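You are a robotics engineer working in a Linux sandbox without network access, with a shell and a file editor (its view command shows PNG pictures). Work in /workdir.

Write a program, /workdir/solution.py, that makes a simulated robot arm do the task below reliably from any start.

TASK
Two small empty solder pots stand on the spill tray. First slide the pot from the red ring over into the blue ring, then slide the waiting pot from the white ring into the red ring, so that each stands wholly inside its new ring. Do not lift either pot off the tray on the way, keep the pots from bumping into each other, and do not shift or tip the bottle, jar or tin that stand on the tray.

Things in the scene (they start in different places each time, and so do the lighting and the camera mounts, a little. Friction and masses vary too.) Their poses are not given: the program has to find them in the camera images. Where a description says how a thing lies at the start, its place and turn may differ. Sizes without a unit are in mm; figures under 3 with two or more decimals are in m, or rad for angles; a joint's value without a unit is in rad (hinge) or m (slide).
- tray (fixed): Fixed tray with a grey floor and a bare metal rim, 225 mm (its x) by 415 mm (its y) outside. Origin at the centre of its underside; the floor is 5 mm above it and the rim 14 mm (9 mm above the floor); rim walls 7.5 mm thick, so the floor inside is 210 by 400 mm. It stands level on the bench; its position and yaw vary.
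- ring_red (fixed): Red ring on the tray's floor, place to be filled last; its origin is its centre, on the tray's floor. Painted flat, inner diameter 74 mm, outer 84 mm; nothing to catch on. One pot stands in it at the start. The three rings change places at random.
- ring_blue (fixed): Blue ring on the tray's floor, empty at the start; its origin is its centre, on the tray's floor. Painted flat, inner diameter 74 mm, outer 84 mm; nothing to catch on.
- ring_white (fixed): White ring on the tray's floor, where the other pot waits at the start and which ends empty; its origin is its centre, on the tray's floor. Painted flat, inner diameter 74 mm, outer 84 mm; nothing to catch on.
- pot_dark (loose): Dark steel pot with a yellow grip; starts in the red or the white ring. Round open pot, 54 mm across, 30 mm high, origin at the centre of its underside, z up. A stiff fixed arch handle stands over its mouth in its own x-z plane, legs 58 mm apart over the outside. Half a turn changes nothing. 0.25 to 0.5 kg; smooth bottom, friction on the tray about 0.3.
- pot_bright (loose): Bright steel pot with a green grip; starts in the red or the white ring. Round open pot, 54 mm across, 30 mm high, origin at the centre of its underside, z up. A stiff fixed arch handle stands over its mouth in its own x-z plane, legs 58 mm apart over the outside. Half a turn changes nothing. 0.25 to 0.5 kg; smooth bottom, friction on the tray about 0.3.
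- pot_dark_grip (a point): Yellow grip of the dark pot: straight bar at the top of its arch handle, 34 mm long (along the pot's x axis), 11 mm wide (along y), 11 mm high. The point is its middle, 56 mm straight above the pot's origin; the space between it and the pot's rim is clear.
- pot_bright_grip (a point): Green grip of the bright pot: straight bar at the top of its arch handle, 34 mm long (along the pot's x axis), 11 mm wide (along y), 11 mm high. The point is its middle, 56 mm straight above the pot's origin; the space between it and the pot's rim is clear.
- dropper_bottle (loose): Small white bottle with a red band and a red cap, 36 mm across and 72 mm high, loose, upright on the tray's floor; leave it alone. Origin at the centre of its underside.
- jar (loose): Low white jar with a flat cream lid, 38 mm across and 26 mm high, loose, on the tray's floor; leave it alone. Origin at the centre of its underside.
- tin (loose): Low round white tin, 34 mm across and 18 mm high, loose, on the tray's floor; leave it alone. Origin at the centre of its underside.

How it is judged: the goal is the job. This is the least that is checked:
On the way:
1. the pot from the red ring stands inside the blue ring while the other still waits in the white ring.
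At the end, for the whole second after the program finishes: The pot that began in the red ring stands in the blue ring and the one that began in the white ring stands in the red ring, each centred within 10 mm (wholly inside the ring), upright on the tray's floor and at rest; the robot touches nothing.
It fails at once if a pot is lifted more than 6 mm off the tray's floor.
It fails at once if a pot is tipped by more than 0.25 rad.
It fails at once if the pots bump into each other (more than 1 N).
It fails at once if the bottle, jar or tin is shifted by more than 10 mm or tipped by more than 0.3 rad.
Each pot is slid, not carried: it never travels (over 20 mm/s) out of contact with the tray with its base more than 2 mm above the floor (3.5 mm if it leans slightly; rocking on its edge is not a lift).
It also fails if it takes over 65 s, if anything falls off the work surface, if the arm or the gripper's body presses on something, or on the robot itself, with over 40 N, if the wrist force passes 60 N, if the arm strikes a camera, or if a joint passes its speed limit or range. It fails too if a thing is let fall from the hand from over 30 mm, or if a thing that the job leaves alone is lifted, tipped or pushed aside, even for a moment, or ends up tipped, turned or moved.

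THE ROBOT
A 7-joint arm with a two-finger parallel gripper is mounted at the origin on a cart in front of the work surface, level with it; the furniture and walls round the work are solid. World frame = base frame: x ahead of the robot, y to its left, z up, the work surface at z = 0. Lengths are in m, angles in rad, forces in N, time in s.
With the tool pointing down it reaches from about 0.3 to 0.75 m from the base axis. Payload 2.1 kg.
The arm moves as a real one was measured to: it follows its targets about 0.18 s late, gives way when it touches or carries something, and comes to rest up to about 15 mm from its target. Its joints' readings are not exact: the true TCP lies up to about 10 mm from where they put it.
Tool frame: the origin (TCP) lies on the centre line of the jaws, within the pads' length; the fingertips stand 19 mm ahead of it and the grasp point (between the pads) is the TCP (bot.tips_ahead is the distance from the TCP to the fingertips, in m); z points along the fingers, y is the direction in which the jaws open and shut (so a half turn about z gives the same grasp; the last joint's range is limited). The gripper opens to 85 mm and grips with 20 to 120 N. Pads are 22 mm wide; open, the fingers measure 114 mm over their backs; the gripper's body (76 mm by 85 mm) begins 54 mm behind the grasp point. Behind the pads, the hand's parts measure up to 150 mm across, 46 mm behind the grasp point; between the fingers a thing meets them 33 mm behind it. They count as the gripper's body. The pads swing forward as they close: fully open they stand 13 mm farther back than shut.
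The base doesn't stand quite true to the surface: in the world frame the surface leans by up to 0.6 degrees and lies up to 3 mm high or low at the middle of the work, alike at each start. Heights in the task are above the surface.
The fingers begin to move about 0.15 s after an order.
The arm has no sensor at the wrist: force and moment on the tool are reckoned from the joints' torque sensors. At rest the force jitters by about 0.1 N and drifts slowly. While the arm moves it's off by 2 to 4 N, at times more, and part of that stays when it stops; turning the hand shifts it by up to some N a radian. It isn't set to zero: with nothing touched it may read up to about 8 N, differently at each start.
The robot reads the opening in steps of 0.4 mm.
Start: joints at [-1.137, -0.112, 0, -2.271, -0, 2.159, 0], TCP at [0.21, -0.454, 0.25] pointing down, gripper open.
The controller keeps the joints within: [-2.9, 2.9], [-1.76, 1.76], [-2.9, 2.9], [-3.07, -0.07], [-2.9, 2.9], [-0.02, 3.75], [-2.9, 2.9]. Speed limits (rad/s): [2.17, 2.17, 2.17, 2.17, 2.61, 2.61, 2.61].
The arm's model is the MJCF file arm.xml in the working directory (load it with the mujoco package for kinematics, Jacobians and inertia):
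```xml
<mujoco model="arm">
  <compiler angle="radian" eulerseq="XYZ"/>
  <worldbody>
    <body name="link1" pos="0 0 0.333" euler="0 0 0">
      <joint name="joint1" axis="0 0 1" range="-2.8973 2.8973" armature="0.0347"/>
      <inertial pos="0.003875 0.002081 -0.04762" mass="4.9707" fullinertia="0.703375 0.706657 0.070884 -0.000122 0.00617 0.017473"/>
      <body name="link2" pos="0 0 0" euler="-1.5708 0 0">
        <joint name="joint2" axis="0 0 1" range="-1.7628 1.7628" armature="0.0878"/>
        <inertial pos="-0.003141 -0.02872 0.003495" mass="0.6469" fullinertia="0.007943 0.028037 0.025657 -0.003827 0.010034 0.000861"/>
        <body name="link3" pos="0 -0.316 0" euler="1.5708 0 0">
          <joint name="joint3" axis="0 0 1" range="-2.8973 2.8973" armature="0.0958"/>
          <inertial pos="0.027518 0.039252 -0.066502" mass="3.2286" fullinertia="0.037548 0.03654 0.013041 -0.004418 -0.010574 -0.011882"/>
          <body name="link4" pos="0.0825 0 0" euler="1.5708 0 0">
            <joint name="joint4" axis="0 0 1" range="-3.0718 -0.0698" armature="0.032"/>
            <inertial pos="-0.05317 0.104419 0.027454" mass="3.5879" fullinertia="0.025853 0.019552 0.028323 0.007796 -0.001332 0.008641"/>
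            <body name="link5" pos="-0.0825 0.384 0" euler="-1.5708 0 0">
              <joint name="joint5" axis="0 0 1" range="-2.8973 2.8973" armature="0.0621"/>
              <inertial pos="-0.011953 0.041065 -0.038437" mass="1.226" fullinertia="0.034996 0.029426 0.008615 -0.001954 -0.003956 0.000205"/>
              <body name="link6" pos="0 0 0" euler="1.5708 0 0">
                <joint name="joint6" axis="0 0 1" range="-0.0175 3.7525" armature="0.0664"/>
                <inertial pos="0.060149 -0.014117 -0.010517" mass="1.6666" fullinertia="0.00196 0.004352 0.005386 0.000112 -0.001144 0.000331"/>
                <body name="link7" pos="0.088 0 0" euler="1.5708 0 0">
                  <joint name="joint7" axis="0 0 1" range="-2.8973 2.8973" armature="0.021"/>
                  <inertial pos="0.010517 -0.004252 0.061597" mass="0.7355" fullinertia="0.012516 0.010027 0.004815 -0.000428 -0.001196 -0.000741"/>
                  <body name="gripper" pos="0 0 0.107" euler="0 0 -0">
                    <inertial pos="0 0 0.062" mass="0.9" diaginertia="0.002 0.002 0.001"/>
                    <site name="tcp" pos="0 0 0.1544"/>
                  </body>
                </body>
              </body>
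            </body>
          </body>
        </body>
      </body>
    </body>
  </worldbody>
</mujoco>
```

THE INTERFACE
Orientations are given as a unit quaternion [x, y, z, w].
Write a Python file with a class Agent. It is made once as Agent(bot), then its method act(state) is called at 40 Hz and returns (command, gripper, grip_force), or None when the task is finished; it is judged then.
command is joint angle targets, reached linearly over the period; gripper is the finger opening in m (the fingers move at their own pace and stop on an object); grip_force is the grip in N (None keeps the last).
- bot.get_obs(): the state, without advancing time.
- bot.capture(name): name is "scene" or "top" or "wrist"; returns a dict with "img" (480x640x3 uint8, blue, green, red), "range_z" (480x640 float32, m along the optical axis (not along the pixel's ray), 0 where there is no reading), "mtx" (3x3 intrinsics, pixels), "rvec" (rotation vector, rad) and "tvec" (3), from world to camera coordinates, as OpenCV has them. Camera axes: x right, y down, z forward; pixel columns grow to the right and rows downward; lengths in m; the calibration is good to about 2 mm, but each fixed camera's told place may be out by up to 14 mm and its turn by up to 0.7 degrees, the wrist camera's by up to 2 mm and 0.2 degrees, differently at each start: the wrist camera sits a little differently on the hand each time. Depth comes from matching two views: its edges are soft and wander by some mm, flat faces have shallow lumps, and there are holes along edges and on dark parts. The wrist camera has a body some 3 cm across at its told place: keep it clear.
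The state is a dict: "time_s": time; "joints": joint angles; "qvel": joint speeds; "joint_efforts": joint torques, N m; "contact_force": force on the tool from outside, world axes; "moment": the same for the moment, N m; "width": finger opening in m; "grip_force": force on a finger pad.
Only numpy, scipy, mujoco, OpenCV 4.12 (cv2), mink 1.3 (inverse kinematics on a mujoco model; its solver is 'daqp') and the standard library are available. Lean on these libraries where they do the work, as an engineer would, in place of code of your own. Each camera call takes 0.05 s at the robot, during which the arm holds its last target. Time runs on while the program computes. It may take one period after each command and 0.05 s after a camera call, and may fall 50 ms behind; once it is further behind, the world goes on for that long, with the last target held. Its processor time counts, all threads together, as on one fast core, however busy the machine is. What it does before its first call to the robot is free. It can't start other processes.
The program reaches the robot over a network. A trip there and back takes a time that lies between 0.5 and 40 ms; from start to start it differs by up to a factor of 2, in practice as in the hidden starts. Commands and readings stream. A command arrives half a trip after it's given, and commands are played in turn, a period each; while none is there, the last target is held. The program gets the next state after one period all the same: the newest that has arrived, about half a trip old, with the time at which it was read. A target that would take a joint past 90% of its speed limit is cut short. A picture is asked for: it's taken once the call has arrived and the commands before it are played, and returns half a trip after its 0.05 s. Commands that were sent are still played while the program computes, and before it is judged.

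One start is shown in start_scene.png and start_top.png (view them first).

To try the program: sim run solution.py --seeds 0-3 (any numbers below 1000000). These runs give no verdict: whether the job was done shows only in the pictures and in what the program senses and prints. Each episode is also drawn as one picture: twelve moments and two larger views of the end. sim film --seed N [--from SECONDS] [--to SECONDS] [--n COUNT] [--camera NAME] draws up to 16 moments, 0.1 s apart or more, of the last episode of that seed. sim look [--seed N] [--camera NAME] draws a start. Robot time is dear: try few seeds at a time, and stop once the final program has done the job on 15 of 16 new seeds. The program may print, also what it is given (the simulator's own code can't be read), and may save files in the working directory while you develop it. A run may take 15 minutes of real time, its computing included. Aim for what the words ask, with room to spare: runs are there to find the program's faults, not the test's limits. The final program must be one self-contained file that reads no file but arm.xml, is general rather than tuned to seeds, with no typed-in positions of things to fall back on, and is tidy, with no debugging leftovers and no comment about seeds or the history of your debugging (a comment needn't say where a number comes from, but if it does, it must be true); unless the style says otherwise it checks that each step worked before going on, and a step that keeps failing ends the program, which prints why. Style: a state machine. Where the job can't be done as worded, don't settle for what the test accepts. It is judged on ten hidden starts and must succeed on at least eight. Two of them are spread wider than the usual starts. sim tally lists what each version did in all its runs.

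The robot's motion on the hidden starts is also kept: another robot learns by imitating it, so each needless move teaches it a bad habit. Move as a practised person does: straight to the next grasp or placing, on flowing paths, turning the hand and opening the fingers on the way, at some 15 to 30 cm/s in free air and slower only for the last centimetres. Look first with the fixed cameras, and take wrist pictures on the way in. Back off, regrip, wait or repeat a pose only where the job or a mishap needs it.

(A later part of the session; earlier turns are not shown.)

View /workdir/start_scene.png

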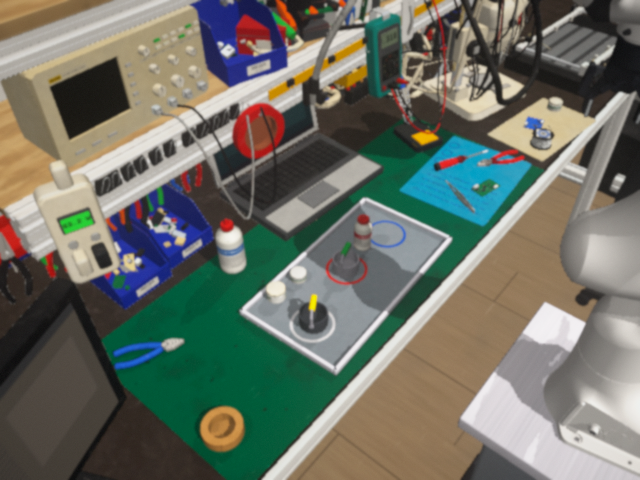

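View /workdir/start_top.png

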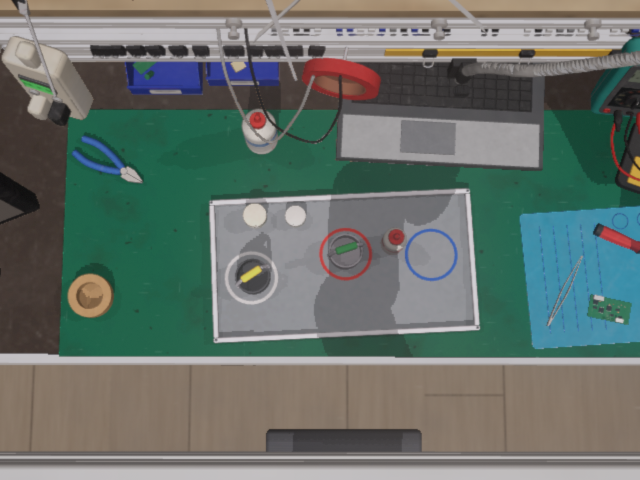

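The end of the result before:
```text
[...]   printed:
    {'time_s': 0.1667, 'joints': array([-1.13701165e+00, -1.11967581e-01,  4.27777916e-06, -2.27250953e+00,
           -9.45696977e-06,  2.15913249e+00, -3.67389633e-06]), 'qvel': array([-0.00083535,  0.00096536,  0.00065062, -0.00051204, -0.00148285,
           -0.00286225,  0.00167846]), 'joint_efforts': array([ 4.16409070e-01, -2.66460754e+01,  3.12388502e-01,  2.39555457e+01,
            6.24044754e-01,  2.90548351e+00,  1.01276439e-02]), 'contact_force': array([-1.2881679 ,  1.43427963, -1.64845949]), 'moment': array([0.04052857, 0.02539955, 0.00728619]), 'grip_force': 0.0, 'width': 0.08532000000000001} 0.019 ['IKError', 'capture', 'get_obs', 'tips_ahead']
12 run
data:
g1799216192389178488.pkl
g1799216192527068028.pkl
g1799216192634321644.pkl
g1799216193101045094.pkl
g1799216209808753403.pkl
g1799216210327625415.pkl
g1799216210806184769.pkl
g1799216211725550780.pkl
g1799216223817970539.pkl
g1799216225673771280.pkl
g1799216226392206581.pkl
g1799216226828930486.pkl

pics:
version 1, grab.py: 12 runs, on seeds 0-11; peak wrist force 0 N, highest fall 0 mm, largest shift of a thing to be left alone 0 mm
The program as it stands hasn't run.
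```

```bash
cd /workdir; cat > v.py <<'E'
import pickle,glob,cv2,numpy as np,mujoco
np.set_printoptions(precision=4,suppress=True)
D=[pickle.load(open(f,'rb')) for f in sorted(glob.glob('data/g*'))]
ims=[cv2.resize(d['top']['img'][140:380,160:540],None,fx=1.4,fy=1.4,interpolation=cv2.INTER_CUBIC) for d in D]
cv2.imwrite('pics/a.png',np.vstack([np.hstack(ims[i*3:i*3+3]) for i in range(4)]))
m=mujoco.MjModel.from_xml_path('arm.xml');dd=mujoco.MjData(m)
for d in D[:4]:
  for n in ('top','scene','wrist'):
    c=d[n];R=cv2.Rodrigues(np.array(c['rvec']))[0];p=-R.T@np.ravel(c['tvec'])
    print(n,p,R[2],c['mtx'].ravel()[[0,4,2,5]])
  dd.qpos[:]=d['obs']['joints'];mujoco.mj_kinematics(m,dd);Rt=dd.site_xmat[0].reshape(3,3)
  print(Rt.T@(p-dd.site_xpos[0]));print(Rt.T@R.T)
print(Rt)
d=D[0]
def dep(c,a,b): return cv2.applyColorMap(np.clip((c['range_z']-a)/(b-a)*255,0,255).astype('u1'),cv2.COLORMAP_TURBO)
z=np.median(d['top']['range_z'][250:300,300:400])
cv2.imwrite('pics/b.png',np.vstack([np.hstack([d['wrist']['img'],dep(d['wrist'],0,.5)]),np.hstack([d['top']['img'],dep(d['top'],z-.08,z+.02)])]))
E
python v.py
```

View /workdir/pics/a.png

View /workdir/pics/b.png

```text
top [0.3512 0.0503 1.3918] [ 0.118  0.002 -0.993] [872.5492 872.5492 314.322  245.3645]
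scene [0.0117 0.6727 0.8751] [ 0.4489 -0.5368 -0.7144] [580.1404 580.1404 327.3289 242.8354]
wrist [ 0.1978 -0.369   0.374 ] [ 0.1312 -0.2824 -0.9503] [456.5361 456.5361 316.7696 242.171 ]
[-0.0815 -0.0243 -0.1242]
[[-0.      0.9498  0.3128]
 [-1.      0.0001 -0.0004]
 [-0.0004 -0.3128  0.9498]]
top [0.3535 0.0693 1.3717] [ 0.1346  0.0019 -0.9909] [872.5492 872.5492 314.322  245.3645]
scene [0.0068 0.653  0.8695] [ 0.429  -0.5467 -0.7191] [580.1404 580.1404 327.3289 242.8354]
wrist [ 0.1978 -0.369   0.374 ] [ 0.1312 -0.2824 -0.9503] [456.5361 456.5361 316.7696 242.171 ]
[-0.0815 -0.0243 -0.1242]
[[-0.      0.9498  0.3128]
 [-1.      0.0001 -0.0004]
 [-0.0004 -0.3128  0.9498]]
top [0.3433 0.0617 1.3609] [ 0.1109  0.0024 -0.9938] [872.5492 872.5492 314.322  245.3645]
scene [0.0264 0.6738 0.8645] [ 0.4556 -0.5294 -0.7157] [580.1404 580.1404 327.3289 242.8354]
wrist [ 0.1978 -0.369   0.374 ] [ 0.1312 -0.2824 -0.9503] [456.5361 456.5361 316.7696 242.171 ]
[-0.0815 -0.0243 -0.1242]
[[-0.      0.9498  0.3128]
 [-1.      0.0001 -0.0004]
 [-0.0004 -0.3128  0.9498]]
top [0.3369 0.0502 1.3987] [ 0.1346  0.0084 -0.9909] [872.5492 872.5492 314.322  245.3645]
scene [-0.0005  0.6592  0.8703] [ 0.4433 -0.5338 -0.7201] [580.1404 580.1404 327.3289 242.8354]
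wrist [ 0.1978 -0.369   0.374 ] [ 0.1312 -0.2824 -0.9503] [456.5361 456.5361 316.7696 242.171 ]
[-0.0815 -0.0243 -0.1242]
[[-0.0001  0.9498  0.3128]
 [-1.      0.0001 -0.0004]
 [-0.0004 -0.3128  0.9498]]
[[ 0.4203 -0.9074 -0.0006]
 [-0.9074 -0.4203  0.0013]
 [-0.0014 -0.     -1.    ]]
```

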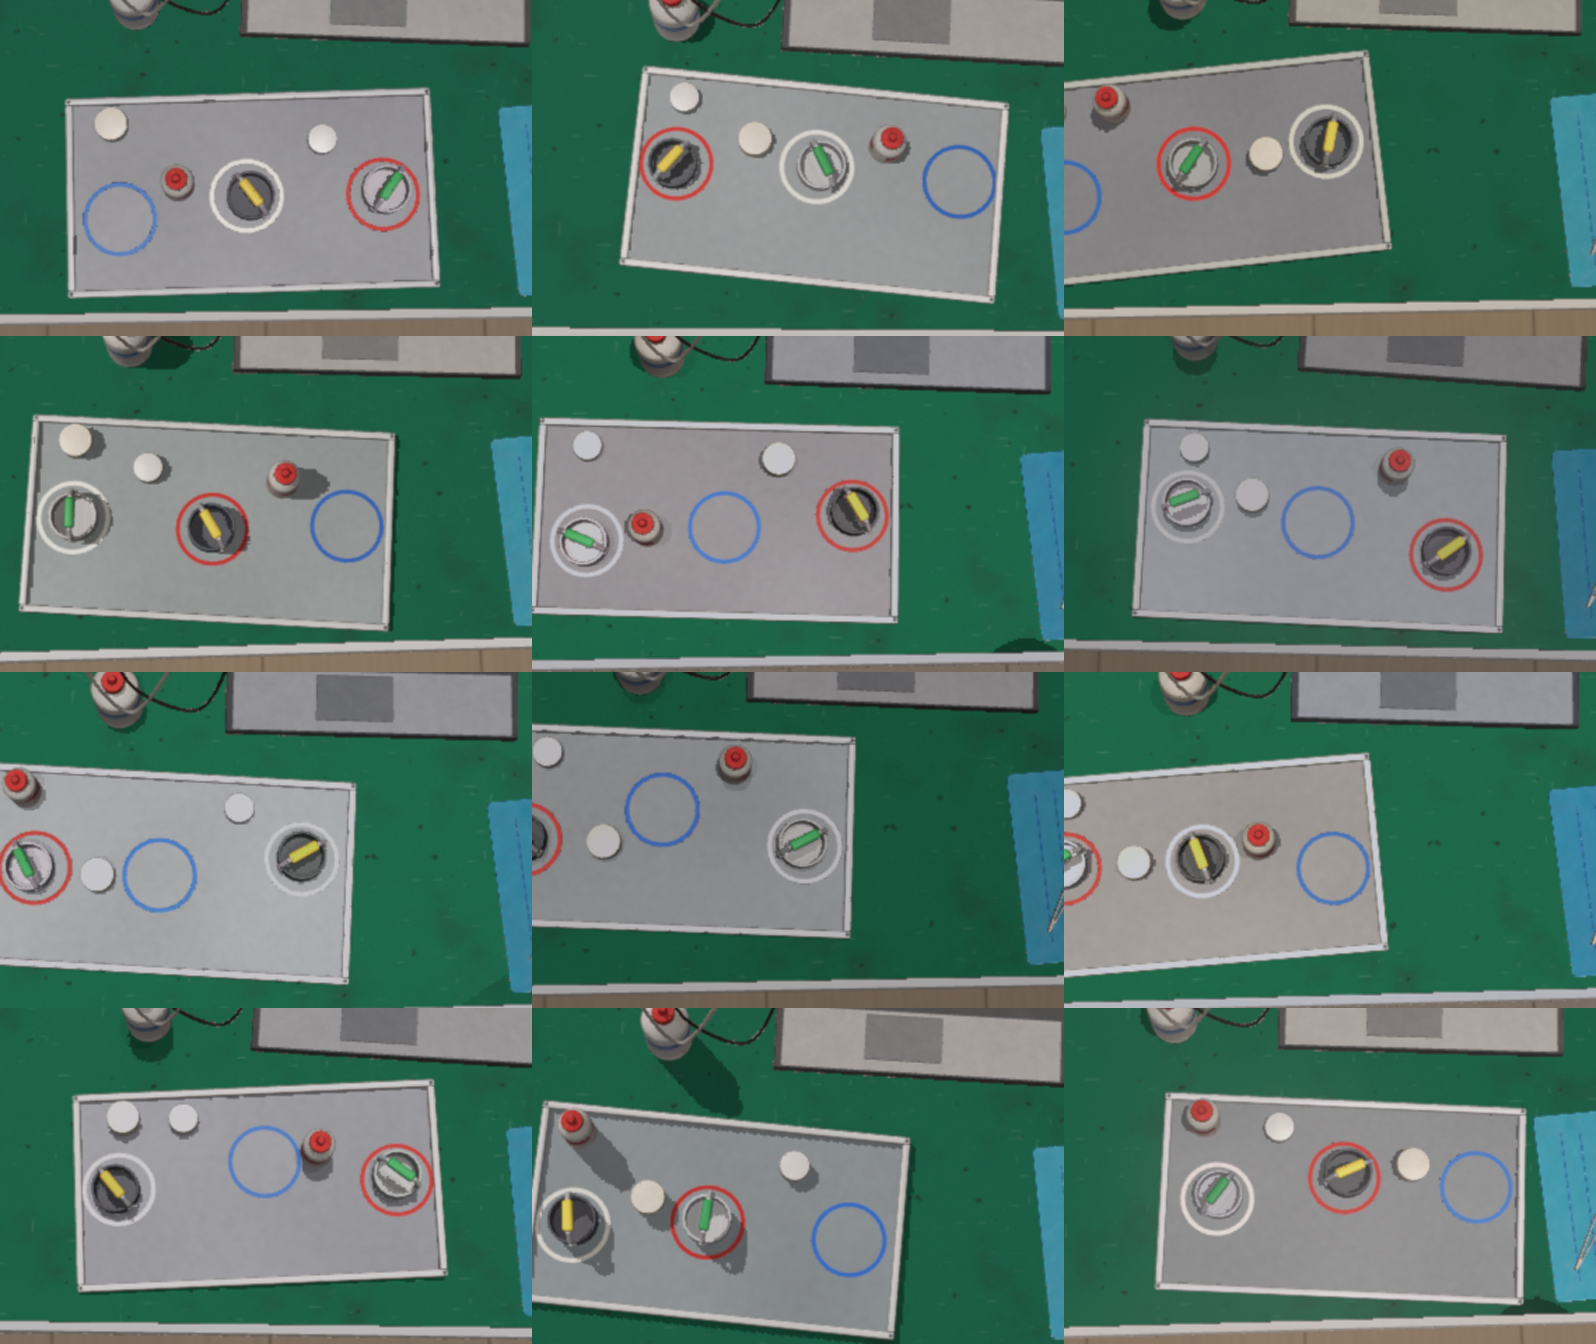

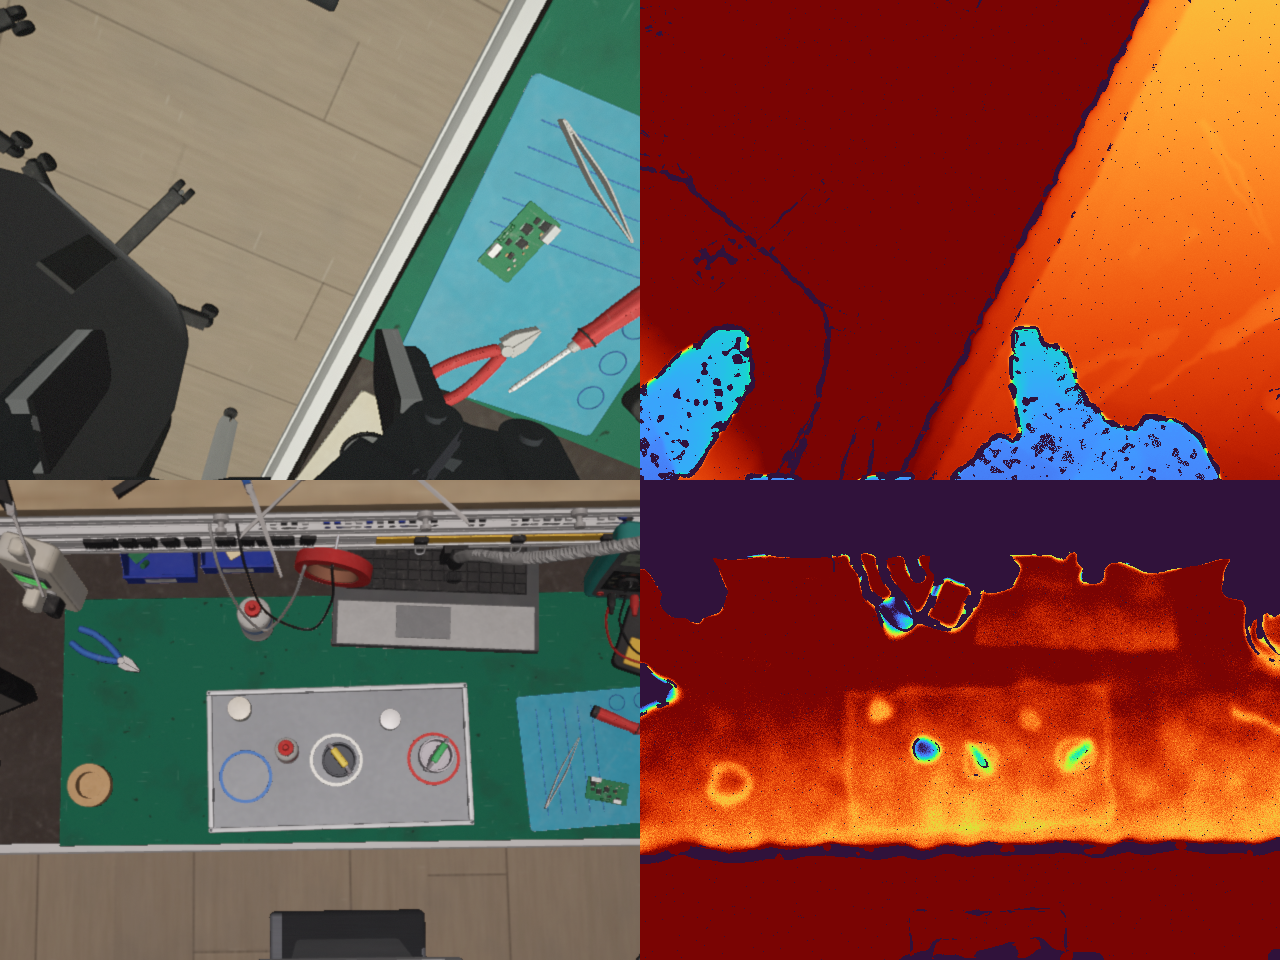

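```bash
cd /workdir; cat > v2.py <<'E'
import pickle,glob,cv2,numpy as np
np.set_printoptions(precision=4,suppress=True)
D=[pickle.load(open(f,'rb')) for f in sorted(glob.glob('data/g*'))]
def cloud(c):
    R=cv2.Rodrigues(np.array(c['rvec']))[0];p=-R.T@np.ravel(c['tvec']);K=c['mtx']
    v,u=np.mgrid[:480,:640];z=c['range_z']
    P=np.stack([(u-K[0,2])/K[0,0]*z,(v-K[1,2])/K[1,1]*z,z],-1)@R+p
    P[z==0]=np.nan
    return P
out=[]
for d in [D[i] for i in (0,5,8,10)]:
    P=cloud(d['top'])
    h=cv2.applyColorMap(np.clip(np.nan_to_num(P[...,2]+.02)/.08*255,0,255).astype('u1'),cv2.COLORMAP_TURBO)
    out.append(cv2.resize(np.hstack([d['top']['img'][160:370,130:500],h[160:370,130:500]]),None,fx=2,fy=2,interpolation=cv2.INTER_CUBIC))
    P=np.vstack([P.reshape(-1,3),cloud(d['scene']).reshape(-1,3)])
    for z0 in (.06,.12,.2,.3,.4,.5):
        m=(P[:,2]>z0)&(P[:,2]<z0+.1)&(P[:,0]>.35)&(abs(P[:,1]-.05)<.35)
        if z0>.1 and m.sum()>20: print(z0,np.sort(P[m,0])[10].round(3),end='; ')
    print()
cv2.imwrite('pics/a.png',np.vstack(out))
E
python v2.py
```

View /workdir/pics/a.png

```text
0.12 0.66; 0.2 0.646; 0.3 0.655; 0.4 0.639; 0.5 0.635; 
0.12 0.655; 0.2 0.646; 0.3 0.65; 0.4 0.636; 0.5 0.632; 
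0.12 0.662; 0.2 0.652; 0.3 0.654; 0.4 0.637; 0.5 0.631; 
0.12 0.641; 0.2 0.639; 0.3 0.639; 0.4 0.624; 0.5 0.624;
```

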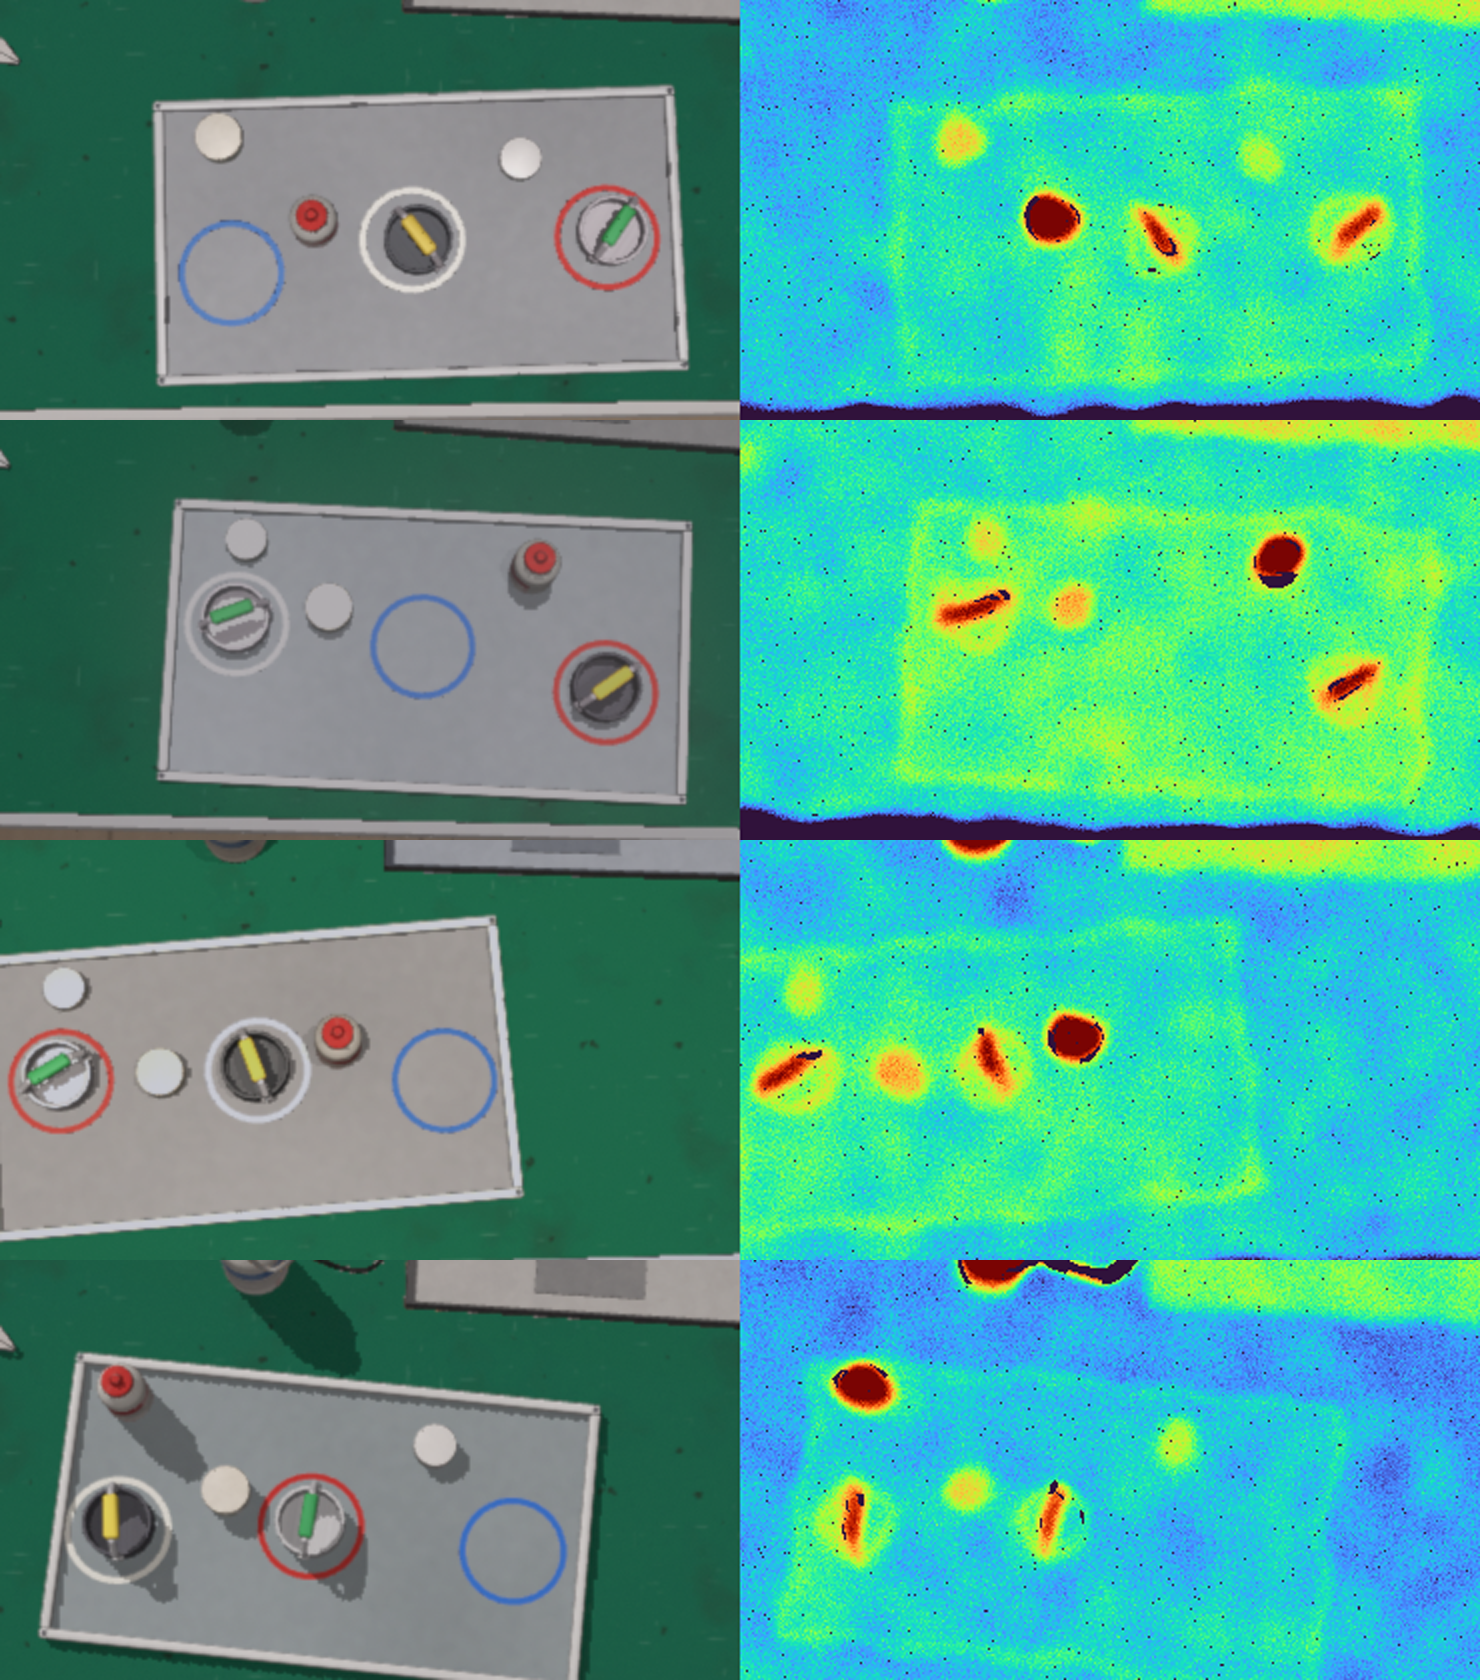

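```bash
cd /workdir; cat > p1.py <<'E'
"""Slide two solder pots into their new rings on the spill tray.

The overhead camera maps the tray; wrist pictures taken on the way tie that map
to the arm.  Each pot is held by its grip, pressed lightly on to the floor and
slid along a smooth path that keeps clear of the rim and of the other things.
"""
from dataclasses import dataclass

import cv2
import mink
import mujoco
import numpy as np
from scipy import ndimage, optimize, sparse
from scipy.sparse.csgraph import dijkstra
from scipy.spatial import cKDTree

cv2.setNumThreads(1)

# Things on the tray (m); heights are above its floor.
FLOOR_Z = 0.005
FLOOR_HALF = np.array([0.105, 0.200])
RIM_WIDTH, RIM_HEIGHT = 0.0075, 0.009
RING_RADIUS, RING_WIDTH = 0.0395, 0.005
POT_RADIUS, POT_HEIGHT = 0.028, 0.030
GRIP_HEIGHT, GRIP_LENGTH, GRIP_WIDTH = 0.056, 0.034, 0.011
BOTTLE_RADIUS, CAP_HEIGHT = 0.018, 0.066
LIDS = {"jar": (0.019, 0.026), "tin": (0.017, 0.018)}
WORK_AREA = np.array([[0.25, -0.45], [0.80, 0.55]])


class StepFailed(Exception):
    """A step did not work and cannot be put right."""


def rot2(angle):
    c, s = np.cos(angle), np.sin(angle)
    return np.array([[c, -s], [s, c]])


def unit(angle):
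    return np.stack([np.cos(angle), np.sin(angle)], -1)


def wrap_half_turn(angle):
    return (angle + np.pi / 2) % np.pi - np.pi / 2


# ---------------------------------------------------------------- pictures

def tint(img, colour):
    """How strongly each pixel shows a colour, nearly regardless of the light."""
    b, g, r = cv2.split(img.astype(np.float32) + 8)
    if colour == "white":
        return np.log(np.minimum(np.minimum(b, g), r))
    if colour == "red":
        return np.log(r / np.maximum(g, b))
    if colour == "blue":
        return np.log(b / r)
    if colour == "green":
        return np.log(g / np.maximum(r, b))
    return np.log(np.minimum(r, g) / b)


class Picture:
    """One capture with its geometry."""

    def __init__(self, shot):
        self.img, self.depth = shot["img"], shot["range_z"]
        self.mtx = np.asarray(shot["mtx"], float)
        self.rot = cv2.Rodrigues(np.asarray(shot["rvec"], float))[0]
        self.eye = -self.rot.T @ np.ravel(shot["tvec"])

    def project(self, points):
        h = (points - self.eye) @ (self.mtx @ self.rot).T
        return h[..., :2] / h[..., 2:]

    def cloud(self, step):
        v, u = np.nonzero(self.depth[::step, ::step])
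        v, u = v * step, u * step
        rays = np.stack([u, v, np.ones_like(u)], -1) @ np.linalg.inv(self.mtx).T
        return (rays * self.depth[v, u, None]) @ self.rot + self.eye

    def plan_view(self, low, high, z, cell):
        """The level plane at height z seen from straight above, indexed [x, y]."""
        rows, cols = np.ceil((high - low) / cell).astype(int)
        to_world = np.array([[0, cell, low[0]], [cell, 0, low[1]], [0, 0, z]])
        to_world[:, 2] -= self.eye
        return cv2.warpPerspective(self.img, self.mtx @ self.rot @ to_world, (cols, rows),
                                   flags=cv2.INTER_LINEAR | cv2.WARP_INVERSE_MAP)


def band_kernel(cell, inside, outside):
    """Mean over the radial bands `inside` less the mean over the bands `outside`."""
    n = int(max(b[1] for b in inside + outside) / cell) + 2
    radius = np.hypot(*np.mgrid[-n:n + 1, -n:n + 1]) * cell

    def mean(bands):
        k = sum(np.clip(np.minimum(radius - a, b - radius) / cell + 0.5, 0, 1) for a, b in bands)
        return k / k.sum()
    return (mean(inside) - mean(outside)).astype(np.float32)


def peak(score):
    """Sub-cell place and value of a score map's maximum."""
    i, j = np.unravel_index(np.argmax(score[1:-1, 1:-1]), np.subtract(score.shape, 2))
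    s = score[i:i + 3, j:j + 3]
    shift = [(c - a) / (2 * max(2 * b - a - c, 1e-9)) for a, b, c in (s[:, 1], s[1])]
    return np.array([i, j]) + 1 + np.clip(shift, -0.5, 0.5), s[1, 1]


def ring_score(plan, colour, cell):
    """Response to a painted ring, which must stand out to both sides of its line."""
    a, b = RING_RADIUS - RING_WIDTH / 2, RING_RADIUS + RING_WIDTH / 2
    shade = tint(plan, colour)
    ridge = cv2.morphologyEx(shade, cv2.MORPH_TOPHAT, np.ones((int(0.009 / cell) | 1,) * 2))
    ridge = np.minimum(ridge, 0.15 if colour == "white" else 0.6)
    kernel = band_kernel(cell, [(a, b)], [(a - 0.005, a - 0.001), (b + 0.001, b + 0.005)])
    return cv2.filter2D(ridge, -1, kernel)


# ---------------------------------------------------------------- the map

@dataclass
class Pot:
    colour: str
    xy: np.ndarray
    yaw: float


def find_grip(picture, colour, near, floor_z, reach):
    """The pot whose grip of this colour is within `reach` of a place, or None."""
    cell = 0.0005
    low = near - reach - GRIP_LENGTH
    plan = picture.plan_view(low, 2 * near - low, floor_z + GRIP_HEIGHT, cell)
    shade = tint(plan, colour)
    if colour == "yellow":
        shade *= abs(tint(plan, "red")) < 0.35
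    mask = (shade > (0.4 if colour == "yellow" else 0.2)).astype(np.uint8)
    mask = cv2.morphologyEx(mask, cv2.MORPH_OPEN, np.ones((7, 7)))
    count, labels, stats, centres = cv2.connectedComponentsWithStats(mask)
    for k in range(1, count):
        xy = low + centres[k, ::-1] * cell
        share = stats[k, cv2.CC_STAT_AREA] * cell ** 2 / (GRIP_LENGTH * GRIP_WIDTH)
        if 0.6 < share < 2.0 and np.linalg.norm(xy - near) < reach:
            spread, axes = np.linalg.eigh(np.cov(np.argwhere(labels == k).T))
            if spread[1] > 3 * spread[0]:
                return Pot(colour, xy, np.arctan2(axes[1, 1], axes[0, 1]))
    return None


class TrayMap:
    """The tray and all on it, in the overhead camera's idea of the world."""

    def __init__(self, picture):
        cloud = picture.cloud(3)
        blue = self._find_ring(picture, "blue", *WORK_AREA, FLOOR_Z, 0.002)
        red = self._find_ring(picture, "red", *WORK_AREA, FLOOR_Z, 0.002)
        self._find_tray(picture, red, blue, FLOOR_Z)
        self.floor_z = np.median(cloud[self.rim_distance(cloud[:, :2]) > 0.01, 2]) - 0.001
        self._find_tray(picture, red, blue, self.floor_z)
        corners = self.centre + FLOOR_HALF * [[1, 1], [1, -1], [-1, 1], [-1, -1]] @ rot2(self.yaw).T
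        box = corners.min(0) - 0.01, corners.max(0) + 0.01
        self.rings = {colour: self._find_ring(picture, colour, *box, self.floor_z, 0.001)
                      for colour in ("red", "blue", "white")}
        self.pots = {ring: self._find_pot(picture, ring) for ring in ("red", "white")}
        self.things = {}
        self._find_things(picture, *box)
        high = (cloud[:, 2] > self.floor_z + 0.10) & (cloud[:, 2] < 0.55)
        self.overhang = cloud[high & (self.rim_distance(cloud[:, :2]) > -0.12)]

    def rim_distance(self, xy):
        """Distance to the rim's inner face; negative beyond it."""
        return (FLOOR_HALF - abs((xy - self.centre) @ rot2(self.yaw))).min(-1)

    @staticmethod
    def _find_ring(picture, colour, low, high, z, cell):
        place, score = peak(ring_score(picture.plan_view(low, high, z, cell), colour, cell))
        if score < (0.03 if colour == "white" else 0.15):
            raise StepFailed(f"the {colour} ring is not in the overhead picture")
        return low + place * cell

    def _find_tray(self, picture, red, blue, floor_z):
        """Fit the rim: two pairs of bright lines at known spacings, round the rings."""
        cell, middle = 0.0015, (red + blue) / 2
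        low = middle - [0.24, 0.38]
        shade = tint(picture.plan_view(low, 2 * middle - low, floor_z + RIM_HEIGHT, cell), "white")
        ridge = cv2.morphologyEx(shade, cv2.MORPH_TOPHAT, np.ones((9, 9)))
        ridge = np.minimum(ridge, 0.15) * (shade > np.log(80))
        cells = np.argwhere(ridge > 0.04)
        points, weights = low + cells * cell - middle, ridge[tuple(cells.T)]
        half = FLOOR_HALF + RIM_WIDTH / 2
        ruler = np.arange(-0.5, 0.5, 0.001)

        def fit(yaw):
            local, total, centre = points @ rot2(yaw), 0, []
            rings = (np.array([red, blue]) - middle) @ rot2(yaw)
            for axis in (0, 1):
                bins = np.rint((local[:, axis] - ruler[0]) / 0.001).astype(int)
                lines = ndimage.gaussian_filter1d(np.bincount(bins, weights, len(ruler)), 2.5)
                slack = FLOOR_HALF[axis] - RING_RADIUS + 0.005
                tried = np.arange(rings[:, axis].max() - slack, rings[:, axis].min() + slack, 0.0005)
                if not len(tried):
                    return 0, middle
                pair = np.sqrt(np.interp(tried - half[axis], ruler, lines)
                               * np.interp(tried + half[axis], ruler, lines))
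                total += pair.max()
                centre.append(tried[pair.argmax()])
            return total, middle + rot2(yaw) @ centre

        yaw = wrap_half_turn(np.arctan2(*(red - blue)[::-1]) - np.pi / 2)
        for span, count in ((0.6, 61), (0.02, 21)):
            yaw = max(yaw + np.linspace(-span, span, count), key=lambda a: fit(a)[0])
        self.yaw = yaw
        self.rim_score, self.centre = fit(yaw)

    def _find_pot(self, picture, ring):
        for colour in ("yellow", "green"):
            pot = find_grip(picture, colour, self.rings[ring], self.floor_z, 0.025)
            if pot:
                return pot
        raise StepFailed(f"no pot stands in the {ring} ring")

    def _find_things(self, picture, low, high):
        """The bottle by its red cap, the jar and the tin by their pale round lids."""
        cell = 0.001

        def best(name, colour, radius, height):
            plan = picture.plan_view(low, high, self.floor_z + height, cell)
            shade = tint(plan, colour)
            score = cv2.filter2D(shade, -1, band_kernel(cell, [(radius - 0.006, radius)],
                                                        [(radius, radius + 0.004)]))
            if colour == "white":
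                disc = cv2.getStructuringElement(cv2.MORPH_ELLIPSE, (25, 25))
                score -= 0.5 * cv2.morphologyEx(shade, cv2.MORPH_GRADIENT, disc)
            else:
                score = cv2.blur(shade, (13, 13))
            xy = low + np.moveaxis(np.indices(score.shape), 0, -1) * cell
            free = self.rim_distance(xy) > 0.010
            for centre in self.rings.values():
                free &= np.linalg.norm(xy - centre, axis=-1) > RING_RADIUS + 0.010
            for centre, _ in self.things.values():
                free &= np.linalg.norm(xy - centre, axis=-1) > 0.030
            place, value = peak(np.where(free, score, -1))
            return low + place * cell, value

        self.scores = []
        xy, v = best("bottle", "red", 0.009, CAP_HEIGHT)
        self.things["bottle"] = (xy, BOTTLE_RADIUS); self.scores.append(v)
        for name, (radius, height) in LIDS.items():
            xy, v = best(name, "white", radius, height)
            self.things[name] = (xy, radius); self.scores.append(v)
E
cat > t1.py <<'E'
import pickle,glob,time,sys
from p1 import *
np.set_printoptions(precision=4,suppress=True)
D=[pickle.load(open(f,'rb')) for f in sorted(glob.glob('data/g*'))]
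ims=[]
for d in D:
    P=Picture(d['top']);t=time.process_time();M=TrayMap(P);t=time.process_time()-t
    print(f'{t:.2f}',M.centre,round(M.yaw,3),round(M.floor_z,4),round(M.rim_score,1),np.array(M.scores),np.array([p.xy-M.rings[r] for r,p in M.pots.items()]).ravel())
    S=2;im=cv2.resize(P.img,None,fx=S,fy=S,interpolation=cv2.INTER_CUBIC)
    def poly(xy,z,c=(0,255,255)):
        u=(P.project(np.c_[xy,np.full(len(xy),M.floor_z+z)])+.5)*S-.5
        cv2.polylines(im,[np.rint(u*16).astype('i4')],True,c,1,cv2.LINE_AA,4)
    a=unit(np.linspace(0,6.28,40))
    for c in M.rings.values(): poly(c+RING_RADIUS*a,0,(0,0,0))
    for n,(c,r) in M.things.items(): poly(c+r*a,LIDS.get(n,(0,.045))[1],{'jar':(255,0,0),'tin':(0,0,255),'bottle':(0,255,255)}[n])
    q=np.array([[1,1],[1,-1],[-1,-1],[-1,1]])
    poly(M.centre+(q*(FLOOR_HALF+.00375))@rot2(M.yaw).T,.009,(0,0,255))
    for p in M.pots.values(): poly(p.xy+(q*[.017,.0055])@rot2(p.yaw).T,.056,(255,0,255)); poly(p.xy+.027*a,.03)
    u=(P.project(np.r_[M.centre,0])*S).astype(int)
    ims.append(im[u[1]-180:u[1]+180,u[0]-295:u[0]+295])
cv2.imwrite('pics/a.png',np.vstack([np.hstack(ims[i*3:i*3+3]) for i in range(4)]))
E
OMP_NUM_THREADS=1 OPENBLAS_NUM_THREADS=1 python t1.py
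```

View /workdir/pics/a.png

```text
0.62 [0.4641 0.0154] 0.019 0.0074 35.2 [1.0635 0.2381 0.2225] [ 0.0049 -0.0013 -0.0012 -0.0036]
0.69 [ 0.4976 -0.0031] -0.108 0.0093 38.1 [1.0475 0.2761 0.2659] [-0.0013  0.0028 -0.0001 -0.004 ]
0.67 [0.4732 0.1611] 0.09 0.0007 37.5 [1.0807 0.341  0.3488] [-0.0007 -0.0013 -0.001  -0.0028]
0.67 [0.4817 0.073 ] -0.089 0.0128 40.6 [1.0747 0.389  0.3024] [ 0.0003  0.0012 -0.0004 -0.0019]
0.69 [0.4853 0.0931] -0.054 0.0003 36.7 [1.0829 0.3702 0.2883] [ 0.0036 -0.0013 -0.0028  0.0009]
0.64 [0.4645 0.0004] -0.019 0.0124 34.1 [0.8383 0.2249 0.2439] [ 0.0032  0.0019  0.0031 -0.0001]
0.71 [0.4774 0.111 ] -0.093 -0.0113 38.2 [1.0739 0.2829 0.2644] [0.0008 0.0038 0.002  0.0009]
0.66 [0.5033 0.1267] -0.049 -0.0008 38.6 [1.1377 0.283  0.3278] [0.0005 0.0008 0.0011 0.0031]
0.67 [0.4797 0.1411] 0.054 0.0088 38.2 [1.0566 0.3199 0.3228] [ 0.0027 -0.0001  0.0019  0.001 ]
0.69 [0.5021 0.0324] 0.048 0.0032 37.8 [1.0921 0.3486 0.3206] [ 0.0045  0.002  -0.0007  0.0027]
0.90 [0.4563 0.0982] -0.096 0.0026 42.4 [1.1006 0.3691 0.3415] [ 0.0029  0.      0.0051 -0.0018]
0.87 [ 0.4661 -0.0268] -0.083 0.0018 40.2 [0.8983 0.2703 0.2313] [ 0.0041 -0.004   0.0039 -0.0031]
```

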